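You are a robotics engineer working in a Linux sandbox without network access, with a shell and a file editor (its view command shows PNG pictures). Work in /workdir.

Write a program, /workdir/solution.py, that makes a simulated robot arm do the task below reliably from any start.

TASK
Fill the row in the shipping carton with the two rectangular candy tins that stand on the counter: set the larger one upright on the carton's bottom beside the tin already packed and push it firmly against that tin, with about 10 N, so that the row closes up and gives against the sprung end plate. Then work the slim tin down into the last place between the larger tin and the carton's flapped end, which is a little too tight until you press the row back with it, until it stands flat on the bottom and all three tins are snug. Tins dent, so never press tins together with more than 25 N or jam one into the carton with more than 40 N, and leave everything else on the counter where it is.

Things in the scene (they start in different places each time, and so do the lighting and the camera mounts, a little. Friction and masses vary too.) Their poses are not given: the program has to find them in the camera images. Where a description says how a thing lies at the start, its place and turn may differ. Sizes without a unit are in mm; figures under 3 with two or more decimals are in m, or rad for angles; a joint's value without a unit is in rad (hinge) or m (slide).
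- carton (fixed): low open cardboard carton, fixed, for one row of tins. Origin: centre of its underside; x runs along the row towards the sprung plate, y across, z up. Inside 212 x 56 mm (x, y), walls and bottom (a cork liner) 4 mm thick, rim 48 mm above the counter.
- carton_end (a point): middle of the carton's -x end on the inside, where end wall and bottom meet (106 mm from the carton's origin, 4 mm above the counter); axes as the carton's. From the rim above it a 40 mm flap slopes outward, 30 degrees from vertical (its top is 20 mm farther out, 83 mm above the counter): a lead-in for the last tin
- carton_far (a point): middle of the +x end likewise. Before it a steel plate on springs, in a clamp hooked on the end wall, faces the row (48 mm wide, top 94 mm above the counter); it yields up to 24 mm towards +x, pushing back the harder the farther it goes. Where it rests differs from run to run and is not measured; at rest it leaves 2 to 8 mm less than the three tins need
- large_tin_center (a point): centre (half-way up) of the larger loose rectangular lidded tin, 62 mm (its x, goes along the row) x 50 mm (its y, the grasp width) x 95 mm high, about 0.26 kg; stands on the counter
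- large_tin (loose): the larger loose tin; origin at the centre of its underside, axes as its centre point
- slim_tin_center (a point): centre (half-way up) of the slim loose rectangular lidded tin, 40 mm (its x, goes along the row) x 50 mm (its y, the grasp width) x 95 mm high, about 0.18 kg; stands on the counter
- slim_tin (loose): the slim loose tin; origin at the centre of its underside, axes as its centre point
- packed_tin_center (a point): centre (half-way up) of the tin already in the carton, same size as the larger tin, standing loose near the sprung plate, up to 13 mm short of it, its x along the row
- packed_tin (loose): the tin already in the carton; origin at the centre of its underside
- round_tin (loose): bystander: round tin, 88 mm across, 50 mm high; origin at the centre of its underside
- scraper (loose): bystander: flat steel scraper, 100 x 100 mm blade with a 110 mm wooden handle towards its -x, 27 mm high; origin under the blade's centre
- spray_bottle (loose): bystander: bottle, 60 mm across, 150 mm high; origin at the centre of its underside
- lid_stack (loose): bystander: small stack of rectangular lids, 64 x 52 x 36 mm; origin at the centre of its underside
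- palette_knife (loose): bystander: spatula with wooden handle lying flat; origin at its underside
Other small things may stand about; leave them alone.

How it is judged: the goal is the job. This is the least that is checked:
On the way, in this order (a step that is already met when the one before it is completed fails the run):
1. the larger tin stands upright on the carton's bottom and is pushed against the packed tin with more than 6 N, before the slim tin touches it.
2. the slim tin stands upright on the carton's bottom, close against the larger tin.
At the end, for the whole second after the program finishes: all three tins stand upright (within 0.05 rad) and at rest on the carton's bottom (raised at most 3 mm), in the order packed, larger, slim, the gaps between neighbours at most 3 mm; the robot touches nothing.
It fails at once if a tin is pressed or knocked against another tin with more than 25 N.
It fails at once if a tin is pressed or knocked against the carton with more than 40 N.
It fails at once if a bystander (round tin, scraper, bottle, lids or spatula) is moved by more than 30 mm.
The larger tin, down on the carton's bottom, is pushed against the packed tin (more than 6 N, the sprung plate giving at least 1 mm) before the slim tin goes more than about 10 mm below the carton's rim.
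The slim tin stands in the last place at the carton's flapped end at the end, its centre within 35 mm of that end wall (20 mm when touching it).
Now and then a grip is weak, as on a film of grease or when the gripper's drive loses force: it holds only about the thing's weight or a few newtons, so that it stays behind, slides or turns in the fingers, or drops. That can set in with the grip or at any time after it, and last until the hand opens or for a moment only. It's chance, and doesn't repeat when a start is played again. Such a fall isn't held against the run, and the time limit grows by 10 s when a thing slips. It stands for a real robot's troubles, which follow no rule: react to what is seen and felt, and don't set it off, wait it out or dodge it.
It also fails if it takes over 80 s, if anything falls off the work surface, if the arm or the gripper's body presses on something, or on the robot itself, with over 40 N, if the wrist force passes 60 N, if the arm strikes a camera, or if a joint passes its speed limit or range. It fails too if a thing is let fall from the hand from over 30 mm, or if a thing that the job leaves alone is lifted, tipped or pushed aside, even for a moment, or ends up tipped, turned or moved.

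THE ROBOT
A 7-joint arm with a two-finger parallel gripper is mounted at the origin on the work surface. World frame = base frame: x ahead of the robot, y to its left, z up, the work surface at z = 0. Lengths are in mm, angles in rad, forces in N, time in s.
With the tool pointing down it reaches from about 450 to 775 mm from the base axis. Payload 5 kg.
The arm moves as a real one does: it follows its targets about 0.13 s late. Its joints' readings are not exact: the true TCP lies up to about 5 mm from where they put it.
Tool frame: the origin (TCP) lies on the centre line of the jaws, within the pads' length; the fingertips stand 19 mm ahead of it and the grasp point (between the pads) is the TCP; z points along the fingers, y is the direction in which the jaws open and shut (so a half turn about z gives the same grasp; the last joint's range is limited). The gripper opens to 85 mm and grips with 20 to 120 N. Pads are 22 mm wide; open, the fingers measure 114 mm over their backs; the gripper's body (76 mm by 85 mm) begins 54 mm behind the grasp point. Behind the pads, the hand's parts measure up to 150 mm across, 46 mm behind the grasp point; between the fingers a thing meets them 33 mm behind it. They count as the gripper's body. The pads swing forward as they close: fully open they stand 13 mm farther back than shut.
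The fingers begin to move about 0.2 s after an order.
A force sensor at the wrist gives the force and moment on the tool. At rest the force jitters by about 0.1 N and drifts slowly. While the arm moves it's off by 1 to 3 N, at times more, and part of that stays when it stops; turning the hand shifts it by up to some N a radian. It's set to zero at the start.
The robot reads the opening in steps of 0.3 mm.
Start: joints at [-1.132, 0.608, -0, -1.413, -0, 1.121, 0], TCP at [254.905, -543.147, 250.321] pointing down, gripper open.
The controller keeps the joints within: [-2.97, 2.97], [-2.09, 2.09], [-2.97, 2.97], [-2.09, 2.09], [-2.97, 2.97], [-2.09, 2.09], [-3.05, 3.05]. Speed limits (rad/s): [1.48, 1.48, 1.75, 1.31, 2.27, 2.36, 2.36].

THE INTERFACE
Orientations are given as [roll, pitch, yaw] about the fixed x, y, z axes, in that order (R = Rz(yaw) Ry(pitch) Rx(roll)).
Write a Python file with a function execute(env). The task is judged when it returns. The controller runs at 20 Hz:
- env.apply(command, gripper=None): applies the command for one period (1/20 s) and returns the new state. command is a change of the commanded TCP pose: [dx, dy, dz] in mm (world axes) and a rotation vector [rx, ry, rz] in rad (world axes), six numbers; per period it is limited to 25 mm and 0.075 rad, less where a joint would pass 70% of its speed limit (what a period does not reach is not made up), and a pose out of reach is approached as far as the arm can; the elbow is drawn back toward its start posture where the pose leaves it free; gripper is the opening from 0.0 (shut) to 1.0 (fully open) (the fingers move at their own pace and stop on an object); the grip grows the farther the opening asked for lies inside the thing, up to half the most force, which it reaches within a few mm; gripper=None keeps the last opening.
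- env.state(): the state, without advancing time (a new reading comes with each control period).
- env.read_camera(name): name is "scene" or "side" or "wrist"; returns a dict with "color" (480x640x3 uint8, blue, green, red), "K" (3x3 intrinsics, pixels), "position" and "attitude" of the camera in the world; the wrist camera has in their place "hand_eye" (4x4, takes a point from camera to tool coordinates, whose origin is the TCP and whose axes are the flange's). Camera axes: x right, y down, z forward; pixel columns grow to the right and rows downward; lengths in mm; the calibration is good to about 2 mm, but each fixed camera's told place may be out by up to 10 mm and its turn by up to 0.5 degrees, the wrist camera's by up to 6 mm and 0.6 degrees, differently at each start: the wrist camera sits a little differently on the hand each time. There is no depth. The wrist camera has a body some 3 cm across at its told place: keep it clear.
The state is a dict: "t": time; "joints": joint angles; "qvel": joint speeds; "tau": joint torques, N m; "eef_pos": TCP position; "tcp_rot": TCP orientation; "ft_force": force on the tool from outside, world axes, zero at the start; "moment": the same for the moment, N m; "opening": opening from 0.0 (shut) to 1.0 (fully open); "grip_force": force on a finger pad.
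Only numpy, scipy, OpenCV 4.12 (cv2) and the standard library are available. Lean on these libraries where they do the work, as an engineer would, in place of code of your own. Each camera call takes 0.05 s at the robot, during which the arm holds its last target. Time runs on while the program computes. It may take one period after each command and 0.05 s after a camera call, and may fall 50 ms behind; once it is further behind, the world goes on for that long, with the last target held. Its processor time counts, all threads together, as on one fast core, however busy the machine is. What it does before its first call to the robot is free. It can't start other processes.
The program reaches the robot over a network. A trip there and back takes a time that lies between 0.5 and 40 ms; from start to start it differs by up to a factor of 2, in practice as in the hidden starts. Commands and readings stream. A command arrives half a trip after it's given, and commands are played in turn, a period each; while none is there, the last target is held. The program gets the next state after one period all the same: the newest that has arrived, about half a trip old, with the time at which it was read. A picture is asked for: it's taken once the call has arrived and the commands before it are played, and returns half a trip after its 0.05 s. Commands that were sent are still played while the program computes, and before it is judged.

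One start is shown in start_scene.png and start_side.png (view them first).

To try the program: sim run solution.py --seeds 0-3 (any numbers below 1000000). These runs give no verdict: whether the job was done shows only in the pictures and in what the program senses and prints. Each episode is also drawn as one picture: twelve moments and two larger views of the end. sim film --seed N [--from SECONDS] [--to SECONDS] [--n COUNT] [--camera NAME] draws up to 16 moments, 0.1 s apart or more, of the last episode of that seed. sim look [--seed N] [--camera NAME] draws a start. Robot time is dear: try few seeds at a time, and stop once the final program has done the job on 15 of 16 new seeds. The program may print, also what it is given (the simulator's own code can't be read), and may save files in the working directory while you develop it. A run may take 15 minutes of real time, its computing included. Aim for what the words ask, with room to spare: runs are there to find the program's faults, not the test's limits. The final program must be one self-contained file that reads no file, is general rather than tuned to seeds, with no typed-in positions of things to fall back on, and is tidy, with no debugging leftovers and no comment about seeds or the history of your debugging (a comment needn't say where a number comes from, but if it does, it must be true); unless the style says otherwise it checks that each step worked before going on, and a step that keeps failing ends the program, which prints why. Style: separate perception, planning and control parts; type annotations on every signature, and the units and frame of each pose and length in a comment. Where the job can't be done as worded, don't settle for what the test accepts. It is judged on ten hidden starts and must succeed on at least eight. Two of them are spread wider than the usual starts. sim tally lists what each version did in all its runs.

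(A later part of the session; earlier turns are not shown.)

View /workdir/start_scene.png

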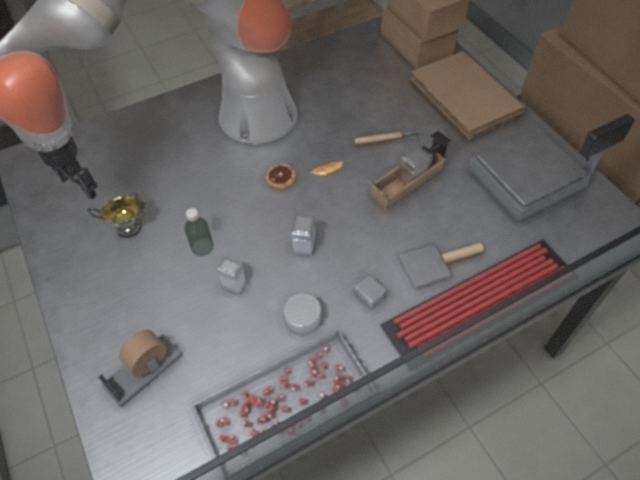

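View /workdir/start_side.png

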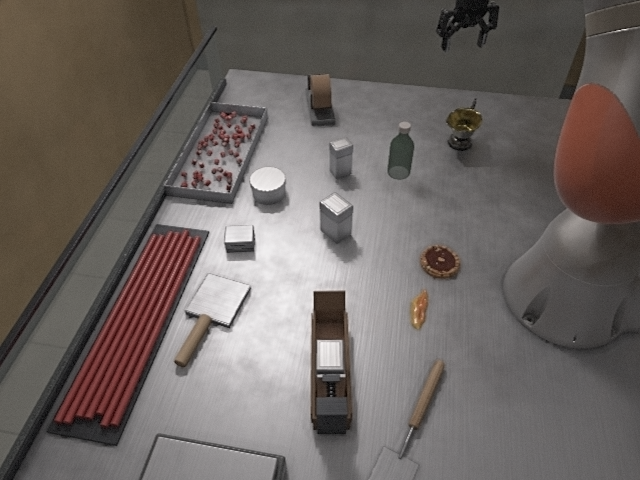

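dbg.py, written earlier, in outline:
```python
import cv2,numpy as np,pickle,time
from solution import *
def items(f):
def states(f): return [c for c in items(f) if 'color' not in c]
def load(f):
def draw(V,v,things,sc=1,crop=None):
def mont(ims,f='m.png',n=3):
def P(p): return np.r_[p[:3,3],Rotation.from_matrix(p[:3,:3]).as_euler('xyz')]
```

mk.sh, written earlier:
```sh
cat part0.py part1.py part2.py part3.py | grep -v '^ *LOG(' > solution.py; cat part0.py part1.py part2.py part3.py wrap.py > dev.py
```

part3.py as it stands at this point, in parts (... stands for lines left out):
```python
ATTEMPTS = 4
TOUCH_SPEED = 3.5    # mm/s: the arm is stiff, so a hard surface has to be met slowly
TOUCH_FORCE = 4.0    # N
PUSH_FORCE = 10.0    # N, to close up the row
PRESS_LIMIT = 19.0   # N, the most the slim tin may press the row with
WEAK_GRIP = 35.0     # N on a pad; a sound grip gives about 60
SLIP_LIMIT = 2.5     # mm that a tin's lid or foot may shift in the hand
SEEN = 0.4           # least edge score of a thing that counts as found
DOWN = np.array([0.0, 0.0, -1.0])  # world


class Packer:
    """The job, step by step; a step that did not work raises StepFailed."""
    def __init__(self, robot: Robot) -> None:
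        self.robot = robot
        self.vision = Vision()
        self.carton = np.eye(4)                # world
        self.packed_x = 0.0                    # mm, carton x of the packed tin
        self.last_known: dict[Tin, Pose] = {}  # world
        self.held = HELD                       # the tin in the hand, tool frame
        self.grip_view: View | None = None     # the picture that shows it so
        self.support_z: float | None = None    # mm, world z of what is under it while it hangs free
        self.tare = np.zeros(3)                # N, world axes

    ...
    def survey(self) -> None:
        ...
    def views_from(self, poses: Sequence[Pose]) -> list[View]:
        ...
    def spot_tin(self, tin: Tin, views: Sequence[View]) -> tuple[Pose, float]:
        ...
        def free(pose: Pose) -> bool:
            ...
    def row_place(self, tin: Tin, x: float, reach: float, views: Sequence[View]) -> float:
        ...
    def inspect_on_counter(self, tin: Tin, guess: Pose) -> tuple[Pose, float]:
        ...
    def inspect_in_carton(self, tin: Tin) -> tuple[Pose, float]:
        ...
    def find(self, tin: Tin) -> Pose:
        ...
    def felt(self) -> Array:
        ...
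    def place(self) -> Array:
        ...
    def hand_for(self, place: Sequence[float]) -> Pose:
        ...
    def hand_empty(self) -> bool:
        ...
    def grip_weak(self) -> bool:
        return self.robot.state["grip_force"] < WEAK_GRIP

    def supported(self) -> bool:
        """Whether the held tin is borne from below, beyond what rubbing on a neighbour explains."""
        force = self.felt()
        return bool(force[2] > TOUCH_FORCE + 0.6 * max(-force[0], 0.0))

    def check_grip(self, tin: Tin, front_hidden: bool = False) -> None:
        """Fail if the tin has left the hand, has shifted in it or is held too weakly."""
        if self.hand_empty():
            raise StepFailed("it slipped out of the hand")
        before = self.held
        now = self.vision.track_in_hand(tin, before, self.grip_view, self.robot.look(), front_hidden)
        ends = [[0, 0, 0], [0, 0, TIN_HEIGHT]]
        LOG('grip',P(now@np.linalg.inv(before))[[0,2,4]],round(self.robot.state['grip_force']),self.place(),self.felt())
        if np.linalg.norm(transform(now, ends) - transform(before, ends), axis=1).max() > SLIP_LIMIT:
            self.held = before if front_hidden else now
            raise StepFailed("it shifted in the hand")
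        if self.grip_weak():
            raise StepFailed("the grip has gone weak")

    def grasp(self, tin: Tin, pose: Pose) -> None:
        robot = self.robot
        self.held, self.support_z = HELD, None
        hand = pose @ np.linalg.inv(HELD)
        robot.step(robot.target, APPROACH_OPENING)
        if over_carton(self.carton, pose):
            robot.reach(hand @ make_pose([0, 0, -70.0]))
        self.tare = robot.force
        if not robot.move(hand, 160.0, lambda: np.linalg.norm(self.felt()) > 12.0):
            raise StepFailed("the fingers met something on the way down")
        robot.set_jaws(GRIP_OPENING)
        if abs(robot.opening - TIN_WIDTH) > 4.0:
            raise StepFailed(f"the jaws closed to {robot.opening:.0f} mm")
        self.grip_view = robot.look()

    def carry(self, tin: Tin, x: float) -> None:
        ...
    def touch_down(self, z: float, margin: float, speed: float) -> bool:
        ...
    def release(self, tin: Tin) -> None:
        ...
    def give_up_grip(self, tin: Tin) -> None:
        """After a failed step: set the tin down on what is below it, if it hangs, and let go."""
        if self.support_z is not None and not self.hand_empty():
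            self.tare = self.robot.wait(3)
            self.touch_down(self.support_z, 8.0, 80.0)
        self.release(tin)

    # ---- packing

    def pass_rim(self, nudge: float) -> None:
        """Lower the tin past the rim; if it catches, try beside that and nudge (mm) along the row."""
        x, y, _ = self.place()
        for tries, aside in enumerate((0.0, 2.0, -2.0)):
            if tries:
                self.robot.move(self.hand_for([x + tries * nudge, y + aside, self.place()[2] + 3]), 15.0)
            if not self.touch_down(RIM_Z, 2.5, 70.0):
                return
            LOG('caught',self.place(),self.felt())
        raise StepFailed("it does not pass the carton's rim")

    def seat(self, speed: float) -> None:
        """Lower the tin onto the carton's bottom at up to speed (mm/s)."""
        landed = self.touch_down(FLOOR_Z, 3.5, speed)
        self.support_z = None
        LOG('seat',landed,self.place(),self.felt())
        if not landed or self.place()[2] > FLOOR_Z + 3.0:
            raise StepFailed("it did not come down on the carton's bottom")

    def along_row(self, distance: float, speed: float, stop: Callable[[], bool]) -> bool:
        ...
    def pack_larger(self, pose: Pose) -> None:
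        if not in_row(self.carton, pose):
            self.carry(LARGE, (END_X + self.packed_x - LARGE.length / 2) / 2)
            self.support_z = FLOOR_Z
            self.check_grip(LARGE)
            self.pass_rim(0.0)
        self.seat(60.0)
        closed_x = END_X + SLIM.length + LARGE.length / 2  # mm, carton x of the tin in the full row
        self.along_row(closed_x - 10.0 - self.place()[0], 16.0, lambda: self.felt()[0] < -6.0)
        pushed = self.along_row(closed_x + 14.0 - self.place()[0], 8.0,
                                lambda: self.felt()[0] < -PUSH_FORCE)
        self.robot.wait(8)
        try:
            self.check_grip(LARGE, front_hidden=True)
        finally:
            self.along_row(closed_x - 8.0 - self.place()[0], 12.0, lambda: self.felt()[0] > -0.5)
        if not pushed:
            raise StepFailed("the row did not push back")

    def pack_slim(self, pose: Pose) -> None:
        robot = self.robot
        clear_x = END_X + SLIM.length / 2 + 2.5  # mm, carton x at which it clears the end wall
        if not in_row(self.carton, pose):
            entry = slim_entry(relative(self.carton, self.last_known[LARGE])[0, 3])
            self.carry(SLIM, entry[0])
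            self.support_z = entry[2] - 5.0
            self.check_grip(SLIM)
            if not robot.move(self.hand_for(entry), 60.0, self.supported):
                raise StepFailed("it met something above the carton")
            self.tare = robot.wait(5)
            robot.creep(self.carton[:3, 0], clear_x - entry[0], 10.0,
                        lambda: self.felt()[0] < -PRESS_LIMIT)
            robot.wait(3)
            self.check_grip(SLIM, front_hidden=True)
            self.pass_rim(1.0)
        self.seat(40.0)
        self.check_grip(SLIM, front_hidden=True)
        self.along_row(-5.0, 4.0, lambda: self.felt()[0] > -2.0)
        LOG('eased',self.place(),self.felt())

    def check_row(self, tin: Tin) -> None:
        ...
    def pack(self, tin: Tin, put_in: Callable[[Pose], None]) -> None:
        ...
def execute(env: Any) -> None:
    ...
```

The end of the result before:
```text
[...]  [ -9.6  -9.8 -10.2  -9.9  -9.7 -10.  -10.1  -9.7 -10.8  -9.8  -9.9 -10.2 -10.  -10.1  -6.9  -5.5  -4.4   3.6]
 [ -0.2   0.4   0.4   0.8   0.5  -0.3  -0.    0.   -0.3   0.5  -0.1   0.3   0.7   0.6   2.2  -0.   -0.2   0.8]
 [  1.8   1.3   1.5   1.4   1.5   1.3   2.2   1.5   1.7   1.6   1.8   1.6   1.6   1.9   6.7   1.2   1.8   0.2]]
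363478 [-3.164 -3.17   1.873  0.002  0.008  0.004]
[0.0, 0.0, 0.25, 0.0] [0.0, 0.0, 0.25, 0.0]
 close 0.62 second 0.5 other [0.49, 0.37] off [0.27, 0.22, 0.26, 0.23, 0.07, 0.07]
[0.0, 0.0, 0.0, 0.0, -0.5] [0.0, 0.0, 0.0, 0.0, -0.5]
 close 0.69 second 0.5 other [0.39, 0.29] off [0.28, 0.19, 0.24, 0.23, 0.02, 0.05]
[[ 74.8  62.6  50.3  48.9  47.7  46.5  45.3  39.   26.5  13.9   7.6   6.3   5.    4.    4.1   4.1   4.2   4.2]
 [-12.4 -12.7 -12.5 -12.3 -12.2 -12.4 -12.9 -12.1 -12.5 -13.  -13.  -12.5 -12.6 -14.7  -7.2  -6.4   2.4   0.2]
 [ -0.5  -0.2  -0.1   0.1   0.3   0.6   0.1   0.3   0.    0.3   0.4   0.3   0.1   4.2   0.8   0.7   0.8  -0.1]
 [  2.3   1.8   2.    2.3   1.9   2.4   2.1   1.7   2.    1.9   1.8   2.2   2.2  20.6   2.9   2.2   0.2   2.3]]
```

```bash
cd /workdir; python3 - <<'E'
s=open('part3.py').read()
def rep(a,b):
    global s
    assert a in s,a
    s=s.replace(a,b)
rep("TOUCH_SPEED = 3.5","TOUCH_SPEED = 2.5")
rep("SLIP_LIMIT = 2.5     # mm that a tin's lid or foot may shift in the hand","SLIP_LIMIT = 2.0     # mm that a tin may shift in the hand between two looks")
a=s.index("    def check_grip");b=s.index("    def grasp")
s=s[:a]+'''    def check_grip(self, tin: Tin, lid_only: bool = False) -> None:
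        """Fail if the tin has left the hand, has shifted in it or is held too weakly."""
        if self.hand_empty():
            raise StepFailed("it slipped out of the hand")
        view = self.robot.look()
        slide = self.vision.slide_in_hand(tin, HELD, self.grip_view, view, lid_only)
        LOG('grip',slide,round(self.robot.state['grip_force']),self.place(),self.felt())
        if abs(slide) > SLIP_LIMIT:
            raise StepFailed("it shifted in the hand")
        if self.grip_weak():
            raise StepFailed("the grip has gone weak")
        self.grip_view = view

'''+s[b:]
rep("front_hidden=True)\n            self.pass_rim(1.0)",")\n            self.pass_rim(1.0, 30.0)")
rep("SLIM, )","SLIM)")
rep("front_hidden","lid_only")
rep("self.pass_rim(0.0)","self.pass_rim(0.0, 110.0)")
rep("def pass_rim(self, nudge: float)","def pass_rim(self, nudge: float, speed: float)")
rep("RIM_Z, 2.5, 70.0","RIM_Z, 2.0, speed")
rep("FLOOR_Z, 3.5, speed","FLOOR_Z, 3.0, speed")
rep("FLOOR_Z + 3.0:","FLOOR_Z + 2.8:")
rep("        self.held = HELD                       # the tin in the hand, tool frame\n","")
rep("# the picture that shows it so","# the last picture of the tin well held")
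rep("self.held, self.support_z = HELD, None","self.support_z = None")
rep("self.held","HELD")
rep('''            self.touch_down(self.support_z, 8.0, 80.0)
''','''            slide = self.vision.slide_in_hand(tin, HELD, self.grip_view, self.robot.look(), False)
            self.touch_down(self.support_z + max(slide, 0.0), 4.0, 100.0)
''')
rep("12.0, lambda: self.felt()[0] > -0.5)","8.0, lambda: self.felt()[0] > -3.0)")
a=s.index("            entry = slim_entry");b=s.index("            self.pass_rim(1.0")
s=s[:a]+'''            entry = slim_entry(relative(self.carton, self.last_known[LARGE])[0, 3])
            if over_carton(self.carton, pose) and pose[2, 3] < FLAP_Z:
                entry = self.place() * [1, 0, 1] + [0, 0, 8.0]
            else:
                self.carry(SLIM, entry[0])
            self.support_z = entry[2] - 5.0
            self.check_grip(SLIM)
            if not robot.move(self.hand_for(entry), 70.0, lambda: np.linalg.norm(self.felt()) > PRESS_LIMIT):
                raise StepFailed("it met something above the carton")
            robot.creep(self.carton[:3, 0], clear_x - entry[0], 12.0,
                        lambda: self.felt()[0] < -PRESS_LIMIT)
            self.support_z = None
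            robot.wait(3)
            self.check_grip(SLIM)
'''+s[b:]
rep("SLIM.length / 2 + 2.5","SLIM.length / 2 + 3.0")
open('part3.py','w').write(s)
E
sh mk.sh; sim run dev.py --seeds 2,4-8 | cut -c1-210
```

```text
seed 2: ran (56.58 s, 1.99 s of it while the program computed)
  peaks (forces smoothed over 0.04 s; joint_speed as a share of its limit): {'wrist_N': 16.64, 'joint_speed': 0.56}
  printed:
    0.06 file 360537
    12.70 carton [542.179 141.03   -0.141   0.      0.      1.371] 0.8121182104727774 [-0.888 -3.97  -0.689 -0.    -0.003 -0.006]
    12.70 row larger tin [14.401  1.072  4.564  0.     0.    -0.015] 0.61
    13.24 larger tin [(array([ 593.789, -302.099,   -0.011]), 0.45), (array([ 405.65 , -194.822,    1.78 ]), 0.27), (array([523.954, -14.977,   2.958]), -0.09), (array([524.365, 394.704,   0.012]), -0.11)]
    13.72 slim tin [(array([ 406.142, -201.177,    0.212]), 0.6), (array([667.636, 436.356,   0.008]), 0.2), (array([520.201, 380.777,   1.58 ]), -0.03), (array([ 426.42 , -240.193,    1.95 ]), -0.07)]
    15.57 find [ 592.379 -301.873   -0.126    0.      -0.      -0.015] 0.56
    17.69    like 0.0 0.86 0.46
    17.69 grip 0.0 64 [-424.11  -137.163   15.014] [-0.593 -0.236 -2.058]
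    18.55    like 0.0 0.84 0.45
    18.55 grip 0.0 64 [-424.11  -137.163  120.141] [ 0.285  0.109 -2.772]
    20.81    like -0.5 0.7 0.54
    20.81 grip -0.5 64 [-61.3   0.  120. ] [-0.087  0.054  0.042]
    25.96 seat True [-61.299  -0.      3.687] [ 0.089  2.621 10.968]
    29.07    like 0.0 0.82 0.42
    29.07 grip 0.0 64 [-32.41   -0.      3.857] [-10.77    0.173   4.48 ]
    32.33 row larger tin [-39.425   0.253   3.917  -0.      0.      0.003] 0.77
    32.33 row larger tin [23.088  0.994  4.007  0.     0.     0.003] 0.74
    33.93 find [ 405.143 -200.765   -0.184   -0.      -0.       0.204] 0.42
    35.90    like 0.25 0.84 0.63
    35.90 grip 0.25 5 [-362.218   66.315    0.061] [0.237 0.243 0.526]
    slim tin: the grip has gone weak
    36.11    like 0.0 0.84 0.59
    39.72 find [ 405.822 -200.233   -0.337   -0.      -0.       0.222] 0.49
    41.83    like 0.0 0.85 0.64
    41.83 grip 0.0 62 [-361.545   65.864   14.803] [-0.221  0.282 -1.003]
    42.69    like 0.25 0.83 0.66
    42.69 grip 0.25 62 [-361.545   65.865  120.14 ] [-0.526  0.435 -0.193]
    44.50    like -0.75 0.71 0.6
    44.50 grip -0.75 62 [-94.425   0.    120.   ] [0.073 0.034 0.038]
    46.86    like 0.0 0.9 0.43
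    46.86 grip 0.0 62 [-83.      0.     67.789] [-10.647   0.463   2.571]
    52.06 seat True [-83.     -0.      4.569] [-11.067   3.393  15.43 ]
    52.12    like -0.25 0.77 0.34
    52.12 grip -0.25 63 [-83.     -0.      4.569] [-10.655   2.866  12.454]
    52.97 eased [-86.4    -0.      4.652] [-0.928  0.342  1.267]
    55.27 row larger tin [-34.754   0.338   3.928  -0.      0.     -0.002] 0.77
    55.27 row larger tin [27.709  1.055  3.947  0.     0.     0.002] 0.74
    55.27 row slim tin [-86.201   0.059   3.939  -0.      0.     -0.002] 0.68
    The row is full and snug.
seed 4: ran (13.17 s, 0.8 s of it while the program computed)
  peaks (forces smoothed over 0.04 s; joint_speed as a share of its limit): {'wrist_N': 2.29, 'joint_speed': 0.66}
  printed:
    0.06 file 378605
    Stopped: the arm cannot reach [368.  63. 225.]
seed 5: ran (51.08 s, 1.98 s of it while the program computed)
  peaks (forces smoothed over 0.04 s; joint_speed as a share of its limit): {'wrist_N': 18.08, 'joint_speed': 0.56}
  printed:
    0.06 file 343981
    12.74 carton [496.23  145.881  -0.075   0.      0.      1.768] 0.82048366856294 [-1.474  4.322 -0.363 -0.002 -0.001 -0.006]
    12.74 row larger tin [18.346  1.503  4.164  0.     0.     0.011] 0.67
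    13.30 larger tin [(array([418.6  , -69.773,   0.353]), 0.56), (array([ 456.071, -287.952,    2.457]), 0.18), (array([850.342, -26.665,  -0.196]), 0.12), (array([ 446.006, -108.29 ,    0.409]), -0.13)]
    13.75 slim tin [(array([ 464.306, -287.832,    0.885]), 0.55), (array([ 745.46 , -231.729,   -0.008]), 0.16), (array([ 750.642, -187.932,    1.578]), 0.12), (array([ 444.141, -119.381,    1.804]), -0.06)]
    15.67 find [418.858 -69.556  -0.202   0.     -0.      0.36 ] 0.62
    17.78    like 0.0 0.87 0.54
    17.78 grip 0.0 62 [-196.081  118.118   14.872] [ 0.077 -0.278 -2.674]
    18.64    like 0.0 0.84 0.53
    18.64 grip 0.0 62 [-196.082  118.118  120.074] [ 0.001  0.331 -1.518]
    20.75    like 0.25 0.76 0.56
    20.75 grip 0.25 62 [-59.327  -0.    120.   ] [-0.09   0.044 -0.035]
    25.45 seat True [-59.326  -0.      4.71 ] [1.494 2.162 8.633]
    28.57    like 0.0 0.86 0.52
    28.57 grip 0.0 63 [-31.23   -0.      4.703] [-10.609   0.49    2.451]
    31.88 row larger tin [-40.543   0.331   3.892  -0.      0.     -0.004] 0.81
    31.88 row larger tin [22.066  1.864  3.887  0.     0.     0.004] 0.8
    33.70 find [ 464.084 -287.726   -0.34    -0.      -0.       0.895] 0.54
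    35.83    like 0.0 0.87 0.61
    35.83 grip 0.0 62 [-418.884  116.554   14.734] [-0.079 -0.309 -0.964]
    36.70    like 0.0 0.87 0.61
    36.70 grip 0.0 62 [-418.885  116.554  120.074] [ 0.072 -0.3   -0.276]
    38.76    like 0.25 0.76 0.59
    38.76 grip 0.25 62 [-95.543  -0.    120.   ] [0.172 0.192 0.066]
    41.12    like 0.0 0.91 0.47
    41.12 grip 0.0 62 [-83.     -0.     69.725] [-10.671  -0.016   2.381]
    46.72 seat True [-83.     -0.      3.908] [-10.718   4.454  18.149]
    46.77    like -0.25 0.81 0.32
    46.77 grip -0.25 64 [-83.     -0.      3.908] [-10.72    3.07   11.478]
    47.48 eased [-85.8    -0.      3.965] [-1.858  0.039  2.579]
    49.78 row larger tin [-33.848   0.195   3.904   0.      0.     -0.012] 0.8
    49.78 row larger tin [28.393  1.769  3.793  0.    -0.    -0.009] 0.79
    49.78 row slim tin [-85.398  -0.025   3.973  -0.      0.      0.003] 0.79
    The row is full and snug.
seed 6: ran (60.43 s, 2.33 s of it while the program computed)
  peaks (forces smoothed over 0.04 s; joint_speed as a share of its limit): {'wrist_N': 18.56, 'joint_speed': 0.6}
  printed:
    0.06 file 361989
    12.89 carton [531.804  20.07    0.093  -0.      0.      1.401] 0.7514116976062994 [-2.158 -1.29   5.928  0.002  0.002  0.002]
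    12.89 row larger tin [16.393  1.647  3.999 -0.    -0.    -0.003] 0.7
    13.41 larger tin [(array([ 501.151, -226.391,    0.618]), 0.59), (array([ 582.251, -267.725,    1.027]), 0.22), (array([515.252, 380.638,  -0.009]), 0.09), (array([529.518, 426.409,   0.011]), 0.07)]
    13.84 slim tin [(array([ 586.007, -261.958,    2.602]), 0.51), (array([765.912, -17.881,   1.525]), 0.13), (array([518.458, 426.629,   0.001]), 0.07), (array([853.068, 377.524,   0.007]), 0.05)]
    15.11 find [ 500.632 -226.598   -0.431   -0.      -0.       0.625] 0.47
    17.24    like 0.0 0.85 0.5
    17.24 grip 0.0 62 [-248.384  -11.062   14.476] [-0.107  0.453 -1.653]
    18.11    like 0.0 0.84 0.52
    18.11 grip 0.0 62 [-248.384  -11.062  119.907] [-0.714  0.327 -1.673]
    19.57    like -0.25 0.76 0.57
    19.57 grip -0.25 62 [-60.303  -0.    120.   ] [-0.013 -0.019  0.116]
    24.67 seat True [-60.303   0.      3.599] [ 0.075  3.251 12.251]
    27.48    like 0.0 0.78 0.55
    27.48 grip 0.0 63 [-34.377   0.      3.682] [-10.92    1.183   3.665]
    30.53 row larger tin [-42.4     0.746   3.884   0.     -0.      0.002] 0.75
    30.53 row larger tin [20.775  2.025  3.57  -0.    -0.    -0.   ] 0.72
    33.00 find [ 585.203 -261.267    0.026    0.       0.      -0.546] 0.37
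    39.42 slim tin [(array([ 585.889, -261.818,    2.605]), 0.48), (array([ 254.771, -479.225,   -0.123]), 0.18), (array([765.966, -18.129,   1.529]), 0.1), (array([852.882, 368.382,  -0.01 ]), 0.05)]
    41.77 find [ 585.257 -262.083   -0.324   -0.      -0.      -0.509] 0.46
    43.91    like 0.0 0.87 0.51
    43.91 grip 0.0 62 [-269.022 -100.474   14.583] [ 0.164 -0.098 -0.871]
    44.77    like 0.0 0.86 0.53
    44.77 grip 0.0 62 [-269.022 -100.474  119.907] [ 0.282 -0.466 -0.869]
    47.39    like 0.5 0.71 0.57
    47.39 grip 0.5 62 [-97.4  -0.  120. ] [ 0.064  0.204 -0.119]
    49.85    like 0.5 0.76 0.64
    49.85 grip 0.5 61 [-83.      0.     72.941] [-12.391   0.896   3.261]
    55.80 seat True [-83.      0.      3.301] [-13.328   3.885  16.426]
    55.86    like -0.5 0.49 0.46
    55.86 grip -0.5 62 [-83.      0.      3.301] [-13.1     3.088  12.062]
    56.81 eased [-86.8     0.      3.394] [-0.686  0.204  2.489]
    59.12 row larger tin [-35.608   0.725   3.751   0.     -0.      0.002] 0.73
    59.12 row larger tin [27.623  1.944  3.661  0.    -0.    -0.001] 0.7
    59.12 row slim tin [-86.522   0.755   3.893   0.     -0.      0.017] 0.72
    The row is full and snug.
seed 7: ran (72.8 s, 3.1 s of it while the program computed)
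  peaks (forces smoothed over 0.04 s; joint_speed as a share of its limit): {'wrist_N': 14.41, 'joint_speed': 0.68}
  printed:
    0.06 file 344058
    12.62 carton [566.384 235.87    0.085  -0.     -0.      1.437] 0.722387958859102 [ 2.054 -0.196  3.045  0.005 -0.003  0.004]
    12.62 row larger tin [18.007 -0.191  4.274 -0.     0.    -0.01 ] 0.79
    13.16 larger tin [(array([492.404, -40.615,   0.92 ]), 0.64), (array([717.625, 191.49 ,   1.569]), 0.28), (array([ 755.7  , -303.92 ,   -3.135]), 0.25), (array([ 591.038, -383.985,    2.728]), 0.12)]
    13.61 slim tin [(array([717.793, 186.63 ,   0.002]), 0.34), (array([ 744.251, -225.492,   -0.005]), 0.32), (array([ 596.973, -386.261,    1.143]), 0.28), (array([513.702, 427.141,   0.   ]), 0.1)]
    14.93 find [491.948 -40.797  -0.13   -0.      0.      0.926] 0.6
    17.05    like 0.0 0.89 0.56
    17.05 grip 0.0 62 [-284.139   36.744   14.786] [ 0.825  0.061 -2.337]
    17.92    like 0.0 0.88 0.56
    17.92 grip 0.0 62 [-284.139   36.744  119.916] [ 1.222  0.086 -1.564]
    19.48    like 0.0 0.79 0.56
    19.48 grip 0.0 62 [-59.496   0.    120.   ] [-0.038  0.15  -0.076]
    24.23 seat True [-59.497   0.      4.479] [-0.875  3.151 10.838]
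    27.10    like 0.0 0.83 0.63
    27.10 grip 0.0 63 [-33.4     0.      4.688] [-10.882   0.102   4.327]
    30.27 row larger tin [-41.497   0.02    3.795  -0.     -0.     -0.006] 0.79
    30.27 row larger tin [21.012  0.114  3.54   0.    -0.    -0.003] 0.81
    32.17 find [714.758 191.704   0.009   0.      0.     -0.052] 0.25
    39.75 slim tin [(array([ 744.005, -225.653,   -0.016]), 0.32), (array([ 596.805, -386.051,    1.141]), 0.28), (array([717.567, 183.964,   0.002]), 0.25), (array([834.041, -27.291,   0.105]), 0.06)]
    42.17 find [ 753.582 -225.92     0.12    -0.      -0.       0.004] 0.21
    45.42 in carton [-34.847  -0.191   6.869   0.001  -0.186   0.001] 0.5046561795668124
    45.42 find [561.91  201.311   6.954   0.001  -0.186   1.438] 0.5
    47.90    like -0.75 0.72 0.72
    47.90 grip -0.75 62 [-34.847  -0.191   6.869] [-1.179  1.455  7.112]
    48.56    like 3.25 0.69 0.69
    48.56 grip 3.25 62 [-34.847   0.     14.869] [-13.724  -0.916  -1.881]
    slim tin: it shifted in the hand
    52.37 in carton [-55.584   0.5     5.007   0.003  -0.041  -0.014] 0.5232474004720046
    52.37 find [558.19  176.928   5.01    0.      0.      1.422] 0.52
    54.88 seat True [-59.509   0.233   5.12 ] [-1.178  1.743  8.23 ]
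    54.94    like 0.0 0.75 0.63
    54.94 grip 0.0 62 [-59.509   0.233   5.12 ] [-0.881  0.983  3.778]
    54.99 eased [-59.709   0.233   5.124] [-0.712  0.331  2.158]
    57.20 row larger tin [-49.103   0.168   3.771  -0.     -0.     -0.014] 0.78
    57.20 row larger tin [14.858  0.118  3.586 -0.    -0.    -0.003] 0.8
    57.20 row slim tin [-83.19    1.786   3.991  -0.     -0.     -0.141] 0.02
    slim tin: a tin is not at its place in the row
    59.51 in carton [-56.43    0.744   4.886   0.007  -0.032  -0.016] 0.5243256067481153
    59.51 find [558.296 176.927   4.92    0.      0.      1.421] 0.52
    62.02 seat True [-59.496   0.127   5.028] [-0.668  1.448  8.001]
    62.08    like 0.0 0.75 0.63
    62.08 grip 0.0 62 [-59.496   0.127   5.028] [-0.232  0.765  3.765]
    62.13 eased [-59.696   0.127   5.032] [-0.188  0.235  2.051]
    64.35 row larger tin [-49.111   0.082   3.768  -0.     -0.     -0.013] 0.78
    64.35 row larger tin [14.877  0.11   3.572 -0.    -0.    -0.002] 0.8
    64.35 row slim tin [-80.649   1.601   3.971   0.      0.     -0.131] 0.1
    slim tin: a tin is not at its place in the row
    66.65 in carton [-56.265   0.444   4.903   0.005  -0.035  -0.014] 0.5168271610488061
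    66.65 find [558.363 176.834   4.93    0.      0.      1.423] 0.52
    69.17 seat True [-59.579   0.049   5.044] [-0.867  1.546  8.1  ]
    69.23    like 0.0 0.74 0.63
    69.23 grip 0.0 62 [-59.579   0.049   5.044] [-0.356  0.705  3.716]
    69.28 eased [-59.779   0.049   5.048] [-0.056  0.154  2.089]
    71.50 row larger tin [-49.113  -0.001   3.761  -0.     -0.     -0.012] 0.78
    71.50 row larger tin [14.866  0.115  3.583 -0.    -0.    -0.003] 0.8
    71.50 row slim tin [-80.399   1.521   3.954   0.      0.     -0.136] 0.1
    slim tin: a tin is not at its place in the row
    Stopped: the slim tin is not packed after 4 tries
seed 8: ran (62.97 s, 2.09 s of it while the program computed)
  peaks (forces smoothed over 0.04 s; joint_speed as a share of its limit): {'wrist_N': 19.52, 'joint_speed': 0.61}
  printed:
    0.06 file 376962
    12.60 carton [517.761 224.638   0.138   0.      0.      1.55 ] 0.7178499948669895 [ 2.069 -2.404  2.654 -0.001 -0.003 -0.006]
    12.65 row larger tin [16.864 -0.613  4.098  0.    -0.    -0.006] 0.72
    13.15 larger tin [(array([560.601, -21.534,   2.396]), 0.64), (array([ 379.912, -228.435,    2.956]), 0.27), (array([519.344, 355.19 ,   1.489]), 0.21), (array([ 381.15 , -332.387,    1.194]), 0.02)]
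    13.60 slim tin [(array([ 373.35 , -226.625,    1.373]), 0.57), (array([ 252.101, -471.886,    0.665]), 0.2), (array([521.532, 382.537,   1.431]), 0.16), (array([765.67 , -19.071,   1.568]), 0.1)]
    16.47 find [560.963 -21.109  -0.234   0.     -0.     -0.742] 0.61
    18.60    like 0.0 0.88 0.55
    18.60 grip 0.0 63 [-244.789  -48.333   14.628] [ 0.345 -0.811 -1.656]
    19.47    like 0.0 0.87 0.57
    19.47 grip 0.0 63 [-244.789  -48.333  119.862] [ 0.475 -0.43  -1.034]
    22.52    like 0.25 0.77 0.55
    22.52 grip 0.25 63 [-60.068   0.    120.   ] [ 0.143  0.055 -0.026]
    27.43 seat True [-60.068  -0.      4.045] [-0.337  2.277  9.786]
    31.73    like -14.5 0.79 0.79
    31.73 grip -14.5 63 [-22.18   -0.      4.143] [-11.178   0.717   4.045]
    larger tin: it shifted in the hand
    36.79 in carton [-37.816   0.463   4.251   0.001  -0.046   0.007] 0.6902508557254837
    36.79 find [516.574 182.455   4.287   0.      0.      1.557] 0.69
    39.30 seat True [-42.198   0.304   4.357] [-0.226  0.904 10.081]
    41.31    like 0.0 0.83 0.47
    41.31 grip 0.0 62 [-34.377   0.304   4.421] [-10.47   -0.009   4.024]
    44.33 row larger tin [-42.282   0.86    3.805  -0.      0.      0.005] 0.73
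    44.33 row larger tin [20.214 -0.027  3.784  0.    -0.     0.006] 0.71
    46.29 find [ 373.253 -226.81    -0.283   -0.      -0.       1.439] 0.53
    48.42    like 0.25 0.86 0.48
    48.42 grip 0.25 61 [-454.372  135.032   14.579] [ 0.101  0.217 -0.245]
    49.28    like 0.0 0.85 0.42
    49.28 grip 0.0 75 [-454.372  135.032  119.862] [0.142 0.567 0.311]
    51.49    like 1.75 0.8 0.77
    51.49 grip 1.0 70 [-97.282   0.    120.   ] [ 0.02   0.028 -0.093]
    53.95    like 0.0 0.83 0.28
    53.95 grip 0.0 70 [-83.     -0.     72.737] [-11.561   0.39    2.11 ]
    58.55 seat True [-83.     -0.      6.489] [-12.736   4.067  17.243]
    58.61    like -0.25 0.76 0.51
    58.61 grip -0.25 72 [-83.     -0.      6.489] [-12.267   3.404  12.922]
    59.41 eased [-86.2    -0.      6.578] [-0.096 -0.347  1.596]
    61.67 row larger tin [-35.059   0.889   3.631   0.     -0.      0.003] 0.73
    61.67 row larger tin [27.354  0.084  3.797  0.    -0.    -0.001] 0.7
    61.67 row slim tin [-86.68    0.606   3.828  -0.     -0.     -0.004] 0.71
    The row is full and snug.
seed 2 drawn, picture: /workdir/pics/film_16_2.png
seed 4 drawn, picture: /workdir/pics/film_16_4.png
seed 5 drawn, picture: /workdir/pics/film_16_5.png
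seed 6 drawn, picture: /workdir/pics/film_16_6.png
seed 7 drawn, picture: /workdir/pics/film_16_7.png
seed 8 drawn, picture: /workdir/pics/film_16_8.png
6 run
```

```bash
cd /workdir; python3 -c "
from dbg import *
a=load('data/e344058.pkl');b=load('data/e361989.pkl');c=load('data/e376962.pkl');d=load('data/e360537.pkl')
at=lambda vs,t:min(vs,key=lambda v:abs(v.t-t)).img
z=lambda im:cv2.resize(im[150:330,170:410],(640,480),interpolation=2)
mont([a[0].img,a[1].img,a[2].img,z(at(b,33)),z(at(b,15.1)),z(at(d,33.9)),at(c,46.3),at(c,48.4),at(c,49.3)])
for s in states('data/e376962.pkl'):
  if 48.3<s['t']<50.3: print(round(s['t'],2),s['eef_pos'],s['ft_force'],round(s['opening']*85,1),round(s['grip_force'],1))
print(states('data/e378605.pkl')[-1])
"
```

View /workdir/m.png

```text
48.31 [ 373.141 -226.731   75.16 ] [ 1.624  1.343 -2.693] 49.4 61.4
48.36 [ 373.174 -226.756   78.521] [ 1.431  1.462 -1.15 ] 49.4 61.4
48.48 [ 373.304 -226.846   84.142] [ 1.493  1.596 -1.158] 49.4 61.4
48.52 [ 373.277 -226.816   85.281] [ 1.932  1.579 -1.953] 49.4 61.4
48.58 [ 373.203 -226.768   86.873] [ 1.773  1.365 -3.033] 49.4 61.4
48.62 [ 373.138 -226.727   89.677] [ 1.531  1.182 -3.13 ] 49.4 61.4
48.67 [ 373.131 -226.711   93.996] [ 1.815  1.02  -3.492] 49.4 61.4
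48.73 [ 373.159 -226.721   99.792] [ 1.555  1.321 -3.148] 49.4 61.4
48.77 [ 373.211 -226.741  106.884] [ 1.734  1.173 -2.185] 49.4 61.4
48.83 [ 373.268 -226.775  115.022] [ 1.437  0.448 -2.211] 49.4 61.4
48.88 [ 373.326 -226.803  123.924] [ 1.215  2.045 -2.255] 49.4 61.4
48.92 [ 373.382 -226.835  133.298] [ 1.391  0.829 -1.249] 49.4 61.4
48.98 [ 373.414 -226.855  142.824] [ 1.528  1.002 -1.348] 49.4 61.4
49.02 [ 373.438 -226.87   152.216] [ 2.036  0.946 -1.326] 49.4 61.4
49.08 [ 373.463 -226.874  161.16 ] [ 1.728  0.84  -0.807] 49.4 61.4
49.12 [ 373.47  -226.889  169.359] [ 1.616  1.87  -0.765] 49.4 61.4
49.17 [ 373.458 -226.89   176.485] [ 1.951  1.624 -0.787] 49.4 61.4
49.23 [ 373.448 -226.894  182.246] [1.298 1.12  0.061] 49.4 61.4
49.33 [ 373.388 -226.877  189.001] [ 1.764  1.695 -0.36 ] 49.4 34.8
49.38 [ 373.459 -226.571  190.064] [ 1.356  1.299 -0.748] 49.7 12.6
49.43 [ 373.781 -225.587  190.543] [ 1.354  0.849 -1.763] 49.1 69.9
49.48 [ 374.654 -223.359  190.77 ] [ 1.384 -0.037 -1.905] 49.1 69.9
49.53 [ 376.159 -219.672  190.875] [ 1.231 -0.339 -2.554] 49.1 69.9
49.58 [ 378.274 -214.425  190.922] [ 1.203  0.335 -2.096] 49.1 69.9
49.63 [ 381.005 -207.722  190.941] [ 1.932 -0.4   -2.2  ] 49.1 69.9
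49.68 [ 384.324 -199.627  190.955] [ 1.479 -0.179 -2.477] 49.1 69.9
49.73 [ 388.164 -190.252  190.968] [ 0.901  0.233 -2.042] 49.1 69.9
49.78 [ 392.484 -179.689  190.974] [ 1.596  0.569 -0.853] 49.1 69.9
49.83 [ 397.239 -168.07   190.981] [ 1.301  0.007 -1.7  ] 49.1 69.9
49.88 [ 402.36  -155.489  190.989] [ 1.993  1.174 -2.203] 49.1 69.9
49.93 [ 407.821 -142.098  190.994] [ 0.831 -0.054 -1.905] 49.1 69.9
49.98 [ 413.569 -127.994  191.001] [ 0.449  0.525 -2.225] 49.1 69.9
50.03 [ 419.553 -113.288  191.012] [ 2.024  1.113 -1.471] 49.1 69.9
50.08 [425.724 -98.097 191.028] [ 2.844  0.447 -2.909] 49.1 69.9
50.13 [432.018 -82.554 191.034] [ 3.21   1.139 -1.245] 49.1 69.9
50.18 [438.382 -66.755 190.993] [ 1.436  0.655 -0.934] 49.1 69.9
50.23 [444.83  -50.832 191.038] [ 0.603  1.365 -1.107] 49.1 69.9
50.28 [451.258 -34.891 191.061] [ 1.95   2.746 -1.649] 49.1 69.9
{'t': 11.8583, 'joints': array([-0.086,  0.204,  0.285, -2.092, -0.075,  0.861, -0.015]), 'qvel': array([ 0.001, -0.004, -0.008,  0.001,  0.001,  0.001, -0.002]), 'tau': array([ -0.095, -31.463,   1.117,   8.381,  -0.528,   0.031,   0.004]), 'eef_pos': array([375.892,  64.825, 228.179]), 'tcp_rot': array([-3.141,  0.007,  0.257]), 'ft_force': array([0.931, 0.335, 0.136]), 'moment': array([ 0.021, -0.028,  0.013]), 'grip_force': 0.0, 'opening': 1.001592505854801}
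```

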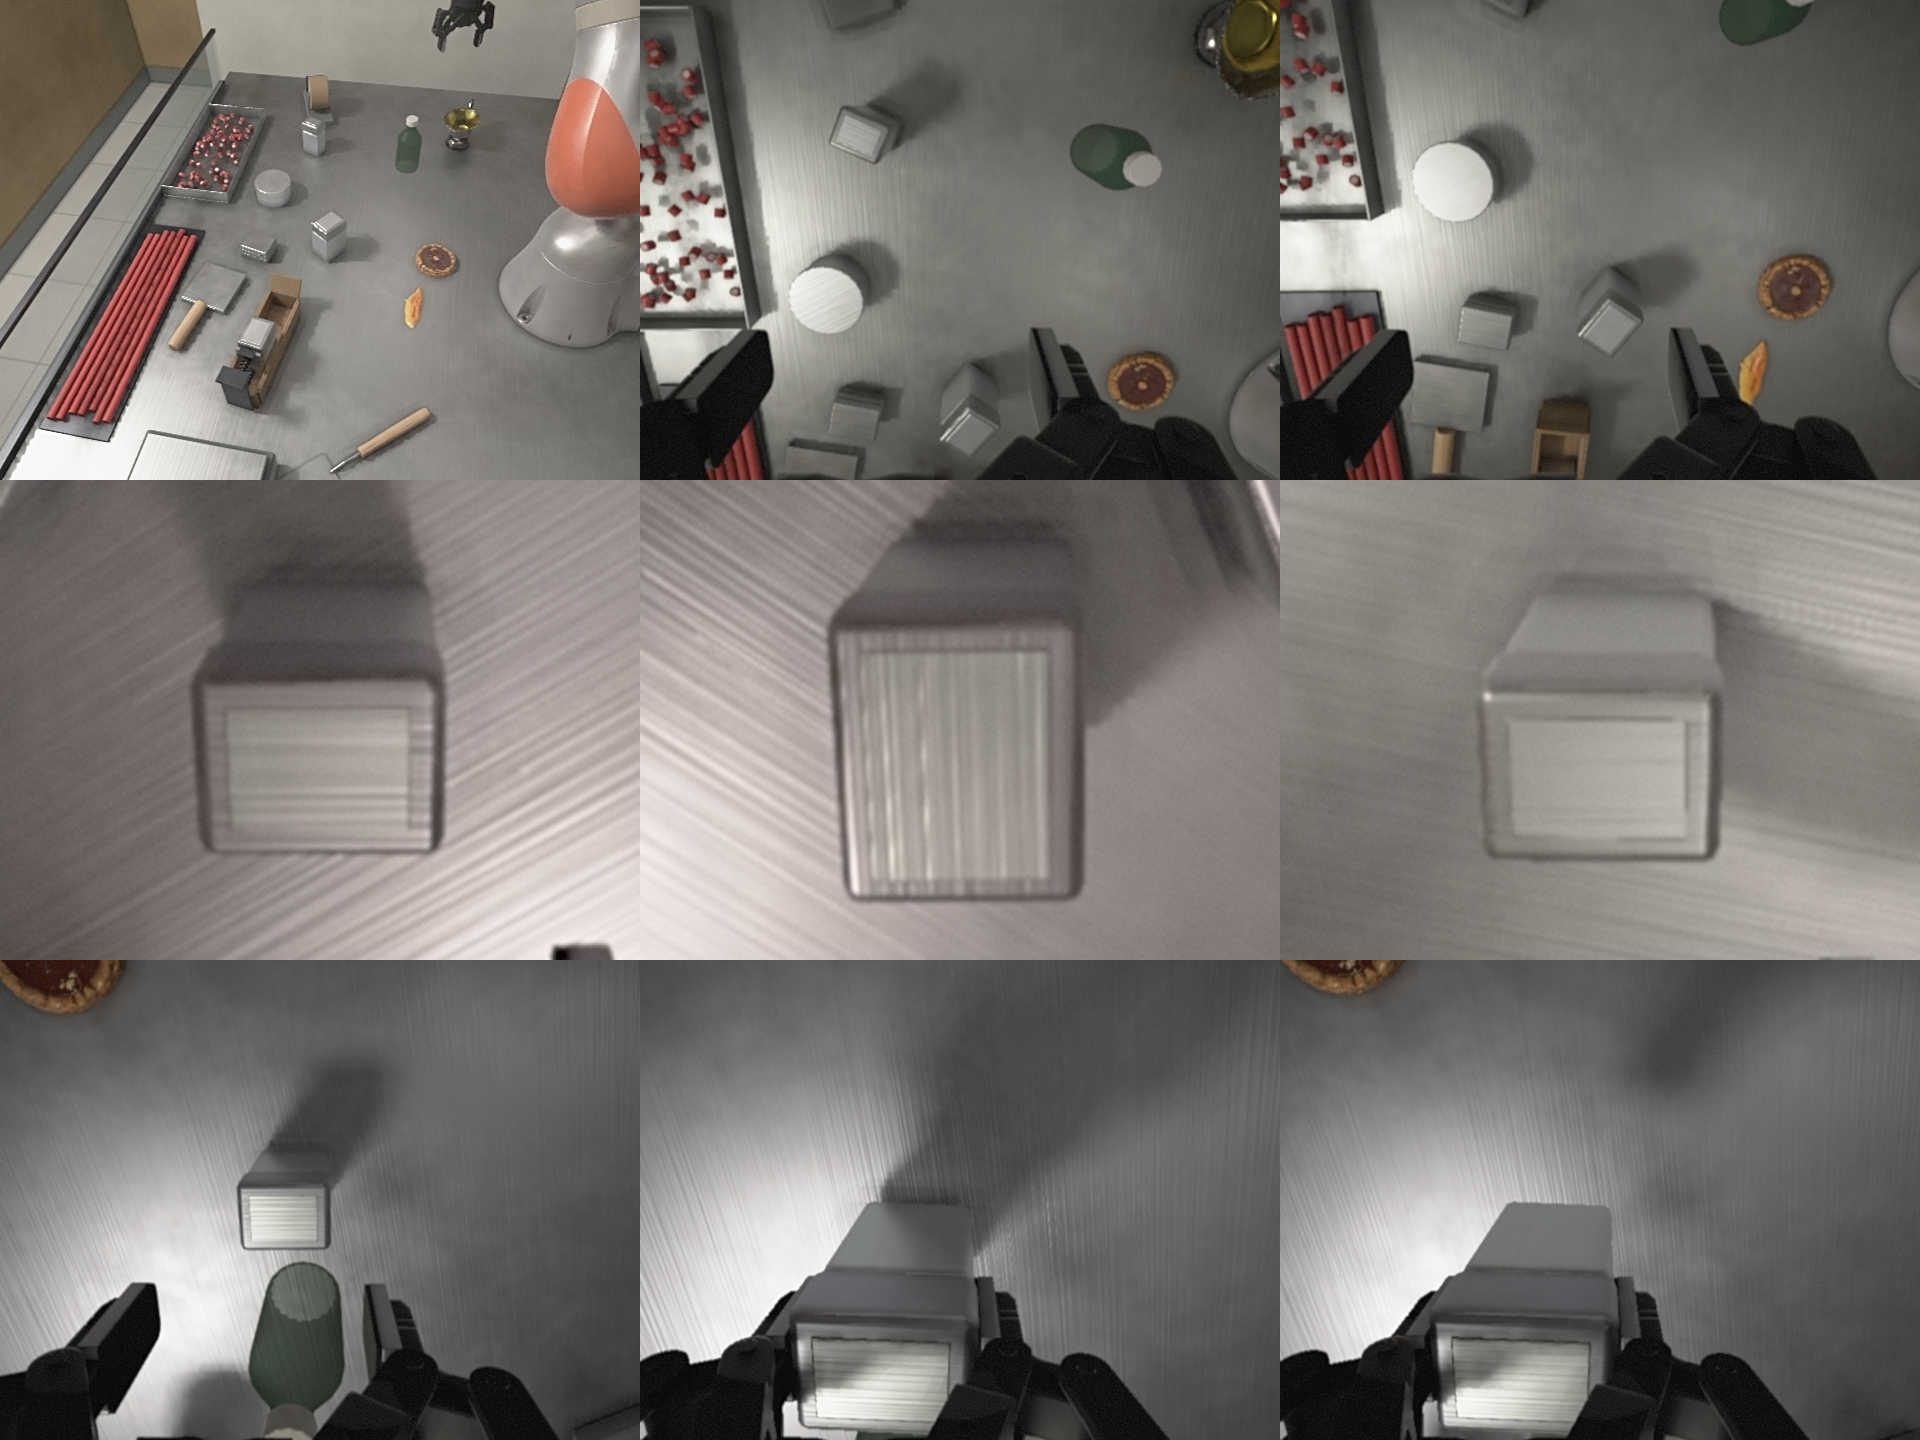

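```bash
cd /workdir; cat > t8.py <<'E'
from dbg import *
import glob,os
cv2.setNumThreads(1)
def mk(sat,pre,ridge,neg,weak):
  def search(self,model,poses,views,blur):
    total, weights = np.zeros(len(poses)), np.zeros(len(poses));lid=np.zeros((8,len(poses)));lw=np.zeros((8,len(poses)))
    for view in views:
        in_camera = (np.linalg.inv(self.camera(view)) @ poses).astype(np.float32)
        edges = model(np.linalg.inv(in_camera[len(poses) // 2])[:3, 3])
        image=cv2.GaussianBlur(view.channels[0], (0, 0), blur*ridge[1])
        whole = sum(edge.weight for edge in edges);k=0
        for edge in edges:
            points = np.linspace([*edge.start, 1], [*edge.end, 1], 14, dtype=np.float32)[1:-1]
            pixels = view.pixels((in_camera[:, :3] @ points.T).swapaxes(1, 2))
            across = blur * left_normal(pixels)[:, None]
            clear = sample(view.clear, pixels, cv2.BORDER_CONSTANT)
            a,b,c=sample(image, pixels + across),sample(image, pixels - across),sample(image,pixels)
            m=lambda x:x.reshape(len(poses),-1,pre).mean(2)
            a,b,c,clear=m(a),m(b),m(c),m(clear)
            f=lambda x:(clear*x/(abs(x)+sat)).mean(1)
            st=f(a-b)
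            st=np.maximum(st,-neg*st) if edge.signed else abs(st)
            if edge.weight==1 and ridge[0]: st=np.maximum(st,abs(f(ridge[0]*(a+b-2*c))))
            total += edge.weight * st;weights += edge.weight * clear.mean(axis=1)
            if edge.signed: lid[k]+=st;lw[k]+=clear.mean(1);k+=1
    fl=min(len(views)*.75,1.25)
    scores = total / np.maximum(weights, whole*fl)
    scores=(1-weak)*scores+weak*np.sort(lid/np.maximum(lw,fl),0)[:3].mean(0)
    return poses[scores.argmax()], float(scores.max())
  return search
if not os.path.exists('cases.pkl'):
  C=[];Sw=[];old=Vision.search
  for f in sorted(glob.glob('data/[er]*.pkl')):
    vs=load(f)
    if len(vs)<12: continue
    Vision.search=old;V,c=setup(vs);Vision.search=mk(.04,1,(0,1),-1,.3);known=[]
    for tin in (LARGE,SLIM):
        r=V.standing_tins(tin,vs[1:6],lambda p:not over_carton(c,p) and all(np.linalg.norm((p-q)[:2,3])>40 for q in known));known.append(r[0][0]);print(f,[(p[:2,3].round(),round(s,2)) for p,s in r])
        Sw.append((V,tin,vs[1:6],[p for p,s in r]))
        for v in vs[9:]:
            if abs(v.tool[2,3]-195)<.5 and np.linalg.norm((v.tool-r[0][0])[:2,3])<4: C.append((V,tin,v,r[0][0]))
  pickle.dump((C,Sw),open('cases.pkl','wb'))
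C,Sw=pickle.load(open('cases.pkl','rb'));G=grid(x=(9,1),y=(9,1),rz=(.03,.03))
def ev(cfg):
    Vision.search=mk(*cfg);o=[];w=[]
    for V,tin,v,g in C:
        far=np.linalg.norm(G[:,:2,3],axis=1)>3;s=V.search(tin_model(tin),g@G[~far],[v],1.5)[1]
        o.append((s,s-V.search(tin_model(tin),g@G[far],[v],1.5)[1],max([V.search(tin_model(LARGE if tin is SLIM else SLIM),g@make_pose([x,0,0],y)@G,[v],1.5)[1] for x,y in((6,0),(-6,0),(0,np.pi/2))]),max(V.search(tin_model(tin),g@make_pose([x,y,0])@G,[v],1.5)[1] for x,y in((18,0),(-18,0),(0,18),(0,-18)))))
    for V,tin,vs,ps in Sw:
        s=[V.search(tin_model(tin),p@grid(x=(1,1),y=(1,1)),vs,1.2)[1] for p in ps];w.append((s[0],max(s[1:]),s[0]-max(s[1:])))
    o=np.array(o);w=np.array(w)
    return f'{cfg} close min {o[:,0].min():.2f} margin {np.sort(o[:,1])[:3]} other {o[:,2].max():.2f} off {o[:,3].max():.2f} | sweep min {w[:,0].min():.2f} false {w[:,1].max():.2f} margin {w[:,2].min():.2f}'
import multiprocessing as mp,itertools
cf=[(.04,1,(0,1),-1,0)]+list(itertools.product((.02,.04),(4,),((0,1),(0,.6),(1,.6),(2,.6)),(-1,.6),(0,.4)))
for r in mp.get_context('fork').Pool(4).map(ev,cf): print(r)
E
OMP_NUM_THREADS=1 python3 t8.py
```

```text
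data/e343981.pkl [(array([419., -70.]), 0.43), (array([850., -27.]), 0.14), (array([ 456., -288.]), 0.11), (array([ 442., -111.]), -0.28)]
data/e343981.pkl [(array([ 464., -288.]), 0.66), (array([ 745., -243.]), 0.07), (array([ 751., -188.]), 0.06), (array([ 445., -119.]), -0.14)]
data/e344058.pkl [(array([492., -41.]), 0.59), (array([ 756., -299.]), 0.18), (array([712., 184.]), 0.16), (array([ 589., -388.]), 0.06)]
data/e344058.pkl [(array([ 597., -386.]), 0.51), (array([ 744., -225.]), 0.23), (array([718., 187.]), 0.21), (array([519., 443.]), 0.19)]
data/e360537.pkl [(array([ 594., -302.]), 0.49), (array([ 410., -194.]), 0.12), (array([524., -15.]), -0.15), (array([525., 395.]), -0.2)]
data/e360537.pkl [(array([ 406., -201.]), 0.58), (array([668., 436.]), 0.17), (array([520., 381.]), -0.11), (array([ 426., -240.]), -0.14)]
data/e361989.pkl [(array([ 501., -226.]), 0.6), (array([515., 381.]), 0.06), (array([529., 426.]), 0.01), (array([ 580., -261.]), 0.01)]
data/e361989.pkl [(array([ 586., -262.]), 0.62), (array([853., 378.]), 0.03), (array([518., 427.]), 0.02), (array([766., -18.]), 0.01)]
data/e376962.pkl [(array([561., -22.]), 0.6), (array([522., 356.]), 0.14), (array([ 380., -228.]), 0.09), (array([ 382., -332.]), 0.01)]
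data/e376962.pkl [(array([ 373., -227.]), 0.54), (array([ 252., -472.]), 0.33), (array([522., 383.]), 0.06), (array([766., -19.]), -0.02)]
data/r342935.pkl [(array([ 548., -118.]), 0.49), (array([ 471., -276.]), 0.22), (array([707., 190.]), 0.16), (array([ 756., -230.]), 0.14)]
data/r342935.pkl [(array([ 473., -284.]), 0.6), (array([663., 426.]), 0.17), (array([ 750., -188.]), 0.15), (array([520., 423.]), 0.03)]
data/r363157.pkl [(array([ 438., -170.]), 0.43), (array([716., 195.]), 0.24), (array([ 511., -252.]), 0.11), (array([ 469., -205.]), -0.11)]
data/r363157.pkl [(array([ 517., -252.]), 0.56), (array([716., 184.]), 0.21), (array([849., 373.]), 0.07), (array([765., -18.]), 0.06)]
data/r363478.pkl [(array([ 522., -313.]), 0.6), (array([474., -18.]), 0.1), (array([526., 334.]), 0.03), (array([514., 383.]), -0.1)]
data/r363478.pkl [(array([473., -18.]), 0.68), (array([668., 438.]), 0.1), (array([ 750., -189.]), 0.04), (array([767., -18.]), 0.01)]
(0.04, 1, (0, 1), -1, 0) close min 0.48 margin [0.051 0.065 0.069] other 0.68 off 0.37 | sweep min 0.53 false 0.40 margin 0.19
(0.02, 4, (0, 1), -1, 0) close min 0.59 margin [0.064 0.069 0.08 ] other 0.80 off 0.52 | sweep min 0.64 false 0.50 margin 0.20
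(0.02, 4, (0, 1), -1, 0.4) close min 0.41 margin [0.112 0.125 0.131] other 0.80 off 0.40 | sweep min 0.53 false 0.40 margin 0.24
(0.02, 4, (0, 1), 0.6, 0) close min 0.69 margin [0.042 0.042 0.049] other 0.81 off 0.55 | sweep min 0.69 false 0.59 margin 0.15
(0.02, 4, (0, 1), 0.6, 0.4) close min 0.61 margin [0.027 0.036 0.069] other 0.80 off 0.42 | sweep min 0.67 false 0.50 margin 0.20
(0.02, 4, (0, 0.6), -1, 0) close min 0.56 margin [0.019 0.028 0.061] other 0.78 off 0.55 | sweep min 0.66 false 0.49 margin 0.22
(0.02, 4, (0, 0.6), -1, 0.4) close min 0.36 margin [0.043 0.057 0.076] other 0.76 off 0.43 | sweep min 0.54 false 0.37 margin 0.26
(0.02, 4, (0, 0.6), 0.6, 0) close min 0.69 margin [0.061 0.073 0.079] other 0.84 off 0.57 | sweep min 0.70 false 0.60 margin 0.18
(0.02, 4, (0, 0.6), 0.6, 0.4) close min 0.59 margin [0.085 0.094 0.116] other 0.79 off 0.45 | sweep min 0.68 false 0.49 margin 0.23
(0.02, 4, (1, 0.6), -1, 0) close min 0.61 margin [0.014 0.016 0.034] other 0.78 off 0.58 | sweep min 0.66 false 0.53 margin 0.21
(0.02, 4, (1, 0.6), -1, 0.4) close min 0.45 margin [-0.021  0.026  0.03 ] other 0.77 off 0.46 | sweep min 0.56 false 0.43 margin 0.24
(0.02, 4, (1, 0.6), 0.6, 0) close min 0.70 margin [0.02  0.039 0.058] other 0.84 off 0.58 | sweep min 0.70 false 0.62 margin 0.16
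(0.02, 4, (1, 0.6), 0.6, 0.4) close min 0.60 margin [0.031 0.043 0.092] other 0.80 off 0.49 | sweep min 0.68 false 0.51 margin 0.22
(0.02, 4, (2, 0.6), -1, 0) close min 0.63 margin [-0.003  0.005  0.025] other 0.81 off 0.60 | sweep min 0.68 false 0.57 margin 0.20
(0.02, 4, (2, 0.6), -1, 0.4) close min 0.47 margin [-0.015 -0.002  0.05 ] other 0.82 off 0.49 | sweep min 0.59 false 0.47 margin 0.27
(0.02, 4, (2, 0.6), 0.6, 0) close min 0.72 margin [0.024 0.041 0.05 ] other 0.85 off 0.60 | sweep min 0.71 false 0.65 margin 0.13
(0.02, 4, (2, 0.6), 0.6, 0.4) close min 0.65 margin [0.048 0.067 0.075] other 0.82 off 0.51 | sweep min 0.68 false 0.54 margin 0.22
(0.04, 4, (0, 1), -1, 0) close min 0.48 margin [0.047 0.057 0.061] other 0.70 off 0.41 | sweep min 0.54 false 0.44 margin 0.16
(0.04, 4, (0, 1), -1, 0.4) close min 0.34 margin [0.087 0.091 0.097] other 0.69 off 0.30 | sweep min 0.45 false 0.35 margin 0.21
(0.04, 4, (0, 1), 0.6, 0) close min 0.58 margin [0.037 0.059 0.06 ] other 0.71 off 0.45 | sweep min 0.59 false 0.52 margin 0.09
(0.04, 4, (0, 1), 0.6, 0.4) close min 0.50 margin [0.042 0.054 0.057] other 0.69 off 0.33 | sweep min 0.57 false 0.46 margin 0.11
(0.04, 4, (0, 0.6), -1, 0) close min 0.48 margin [0.021 0.029 0.044] other 0.71 off 0.44 | sweep min 0.57 false 0.43 margin 0.20
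(0.04, 4, (0, 0.6), -1, 0.4) close min 0.31 margin [0.026 0.055 0.063] other 0.68 off 0.32 | sweep min 0.47 false 0.33 margin 0.24
(0.04, 4, (0, 0.6), 0.6, 0) close min 0.60 margin [0.063 0.078 0.078] other 0.74 off 0.47 | sweep min 0.62 false 0.52 margin 0.14
(0.04, 4, (0, 0.6), 0.6, 0.4) close min 0.50 margin [0.082 0.101 0.121] other 0.70 off 0.35 | sweep min 0.58 false 0.45 margin 0.15
(0.04, 4, (1, 0.6), -1, 0) close min 0.52 margin [0.03  0.035 0.038] other 0.71 off 0.47 | sweep min 0.57 false 0.46 margin 0.20
(0.04, 4, (1, 0.6), -1, 0.4) close min 0.37 margin [0.008 0.033 0.049] other 0.68 off 0.36 | sweep min 0.47 false 0.38 margin 0.23
(0.04, 4, (1, 0.6), 0.6, 0) close min 0.60 margin [0.043 0.054 0.065] other 0.75 off 0.47 | sweep min 0.62 false 0.53 margin 0.16
(0.04, 4, (1, 0.6), 0.6, 0.4) close min 0.50 margin [0.038 0.05  0.098] other 0.71 off 0.40 | sweep min 0.58 false 0.45 margin 0.19
(0.04, 4, (2, 0.6), -1, 0) close min 0.53 margin [0.008 0.019 0.025] other 0.72 off 0.49 | sweep min 0.58 false 0.48 margin 0.18
(0.04, 4, (2, 0.6), -1, 0.4) close min 0.39 margin [-0.005  0.001  0.049] other 0.72 off 0.37 | sweep min 0.50 false 0.39 margin 0.24
(0.04, 4, (2, 0.6), 0.6, 0) close min 0.62 margin [0.024 0.054 0.062] other 0.76 off 0.50 | sweep min 0.62 false 0.55 margin 0.11
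(0.04, 4, (2, 0.6), 0.6, 0.4) close min 0.54 margin [0.059 0.067 0.087] other 0.72 off 0.43 | sweep min 0.59 false 0.45 margin 0.19
```

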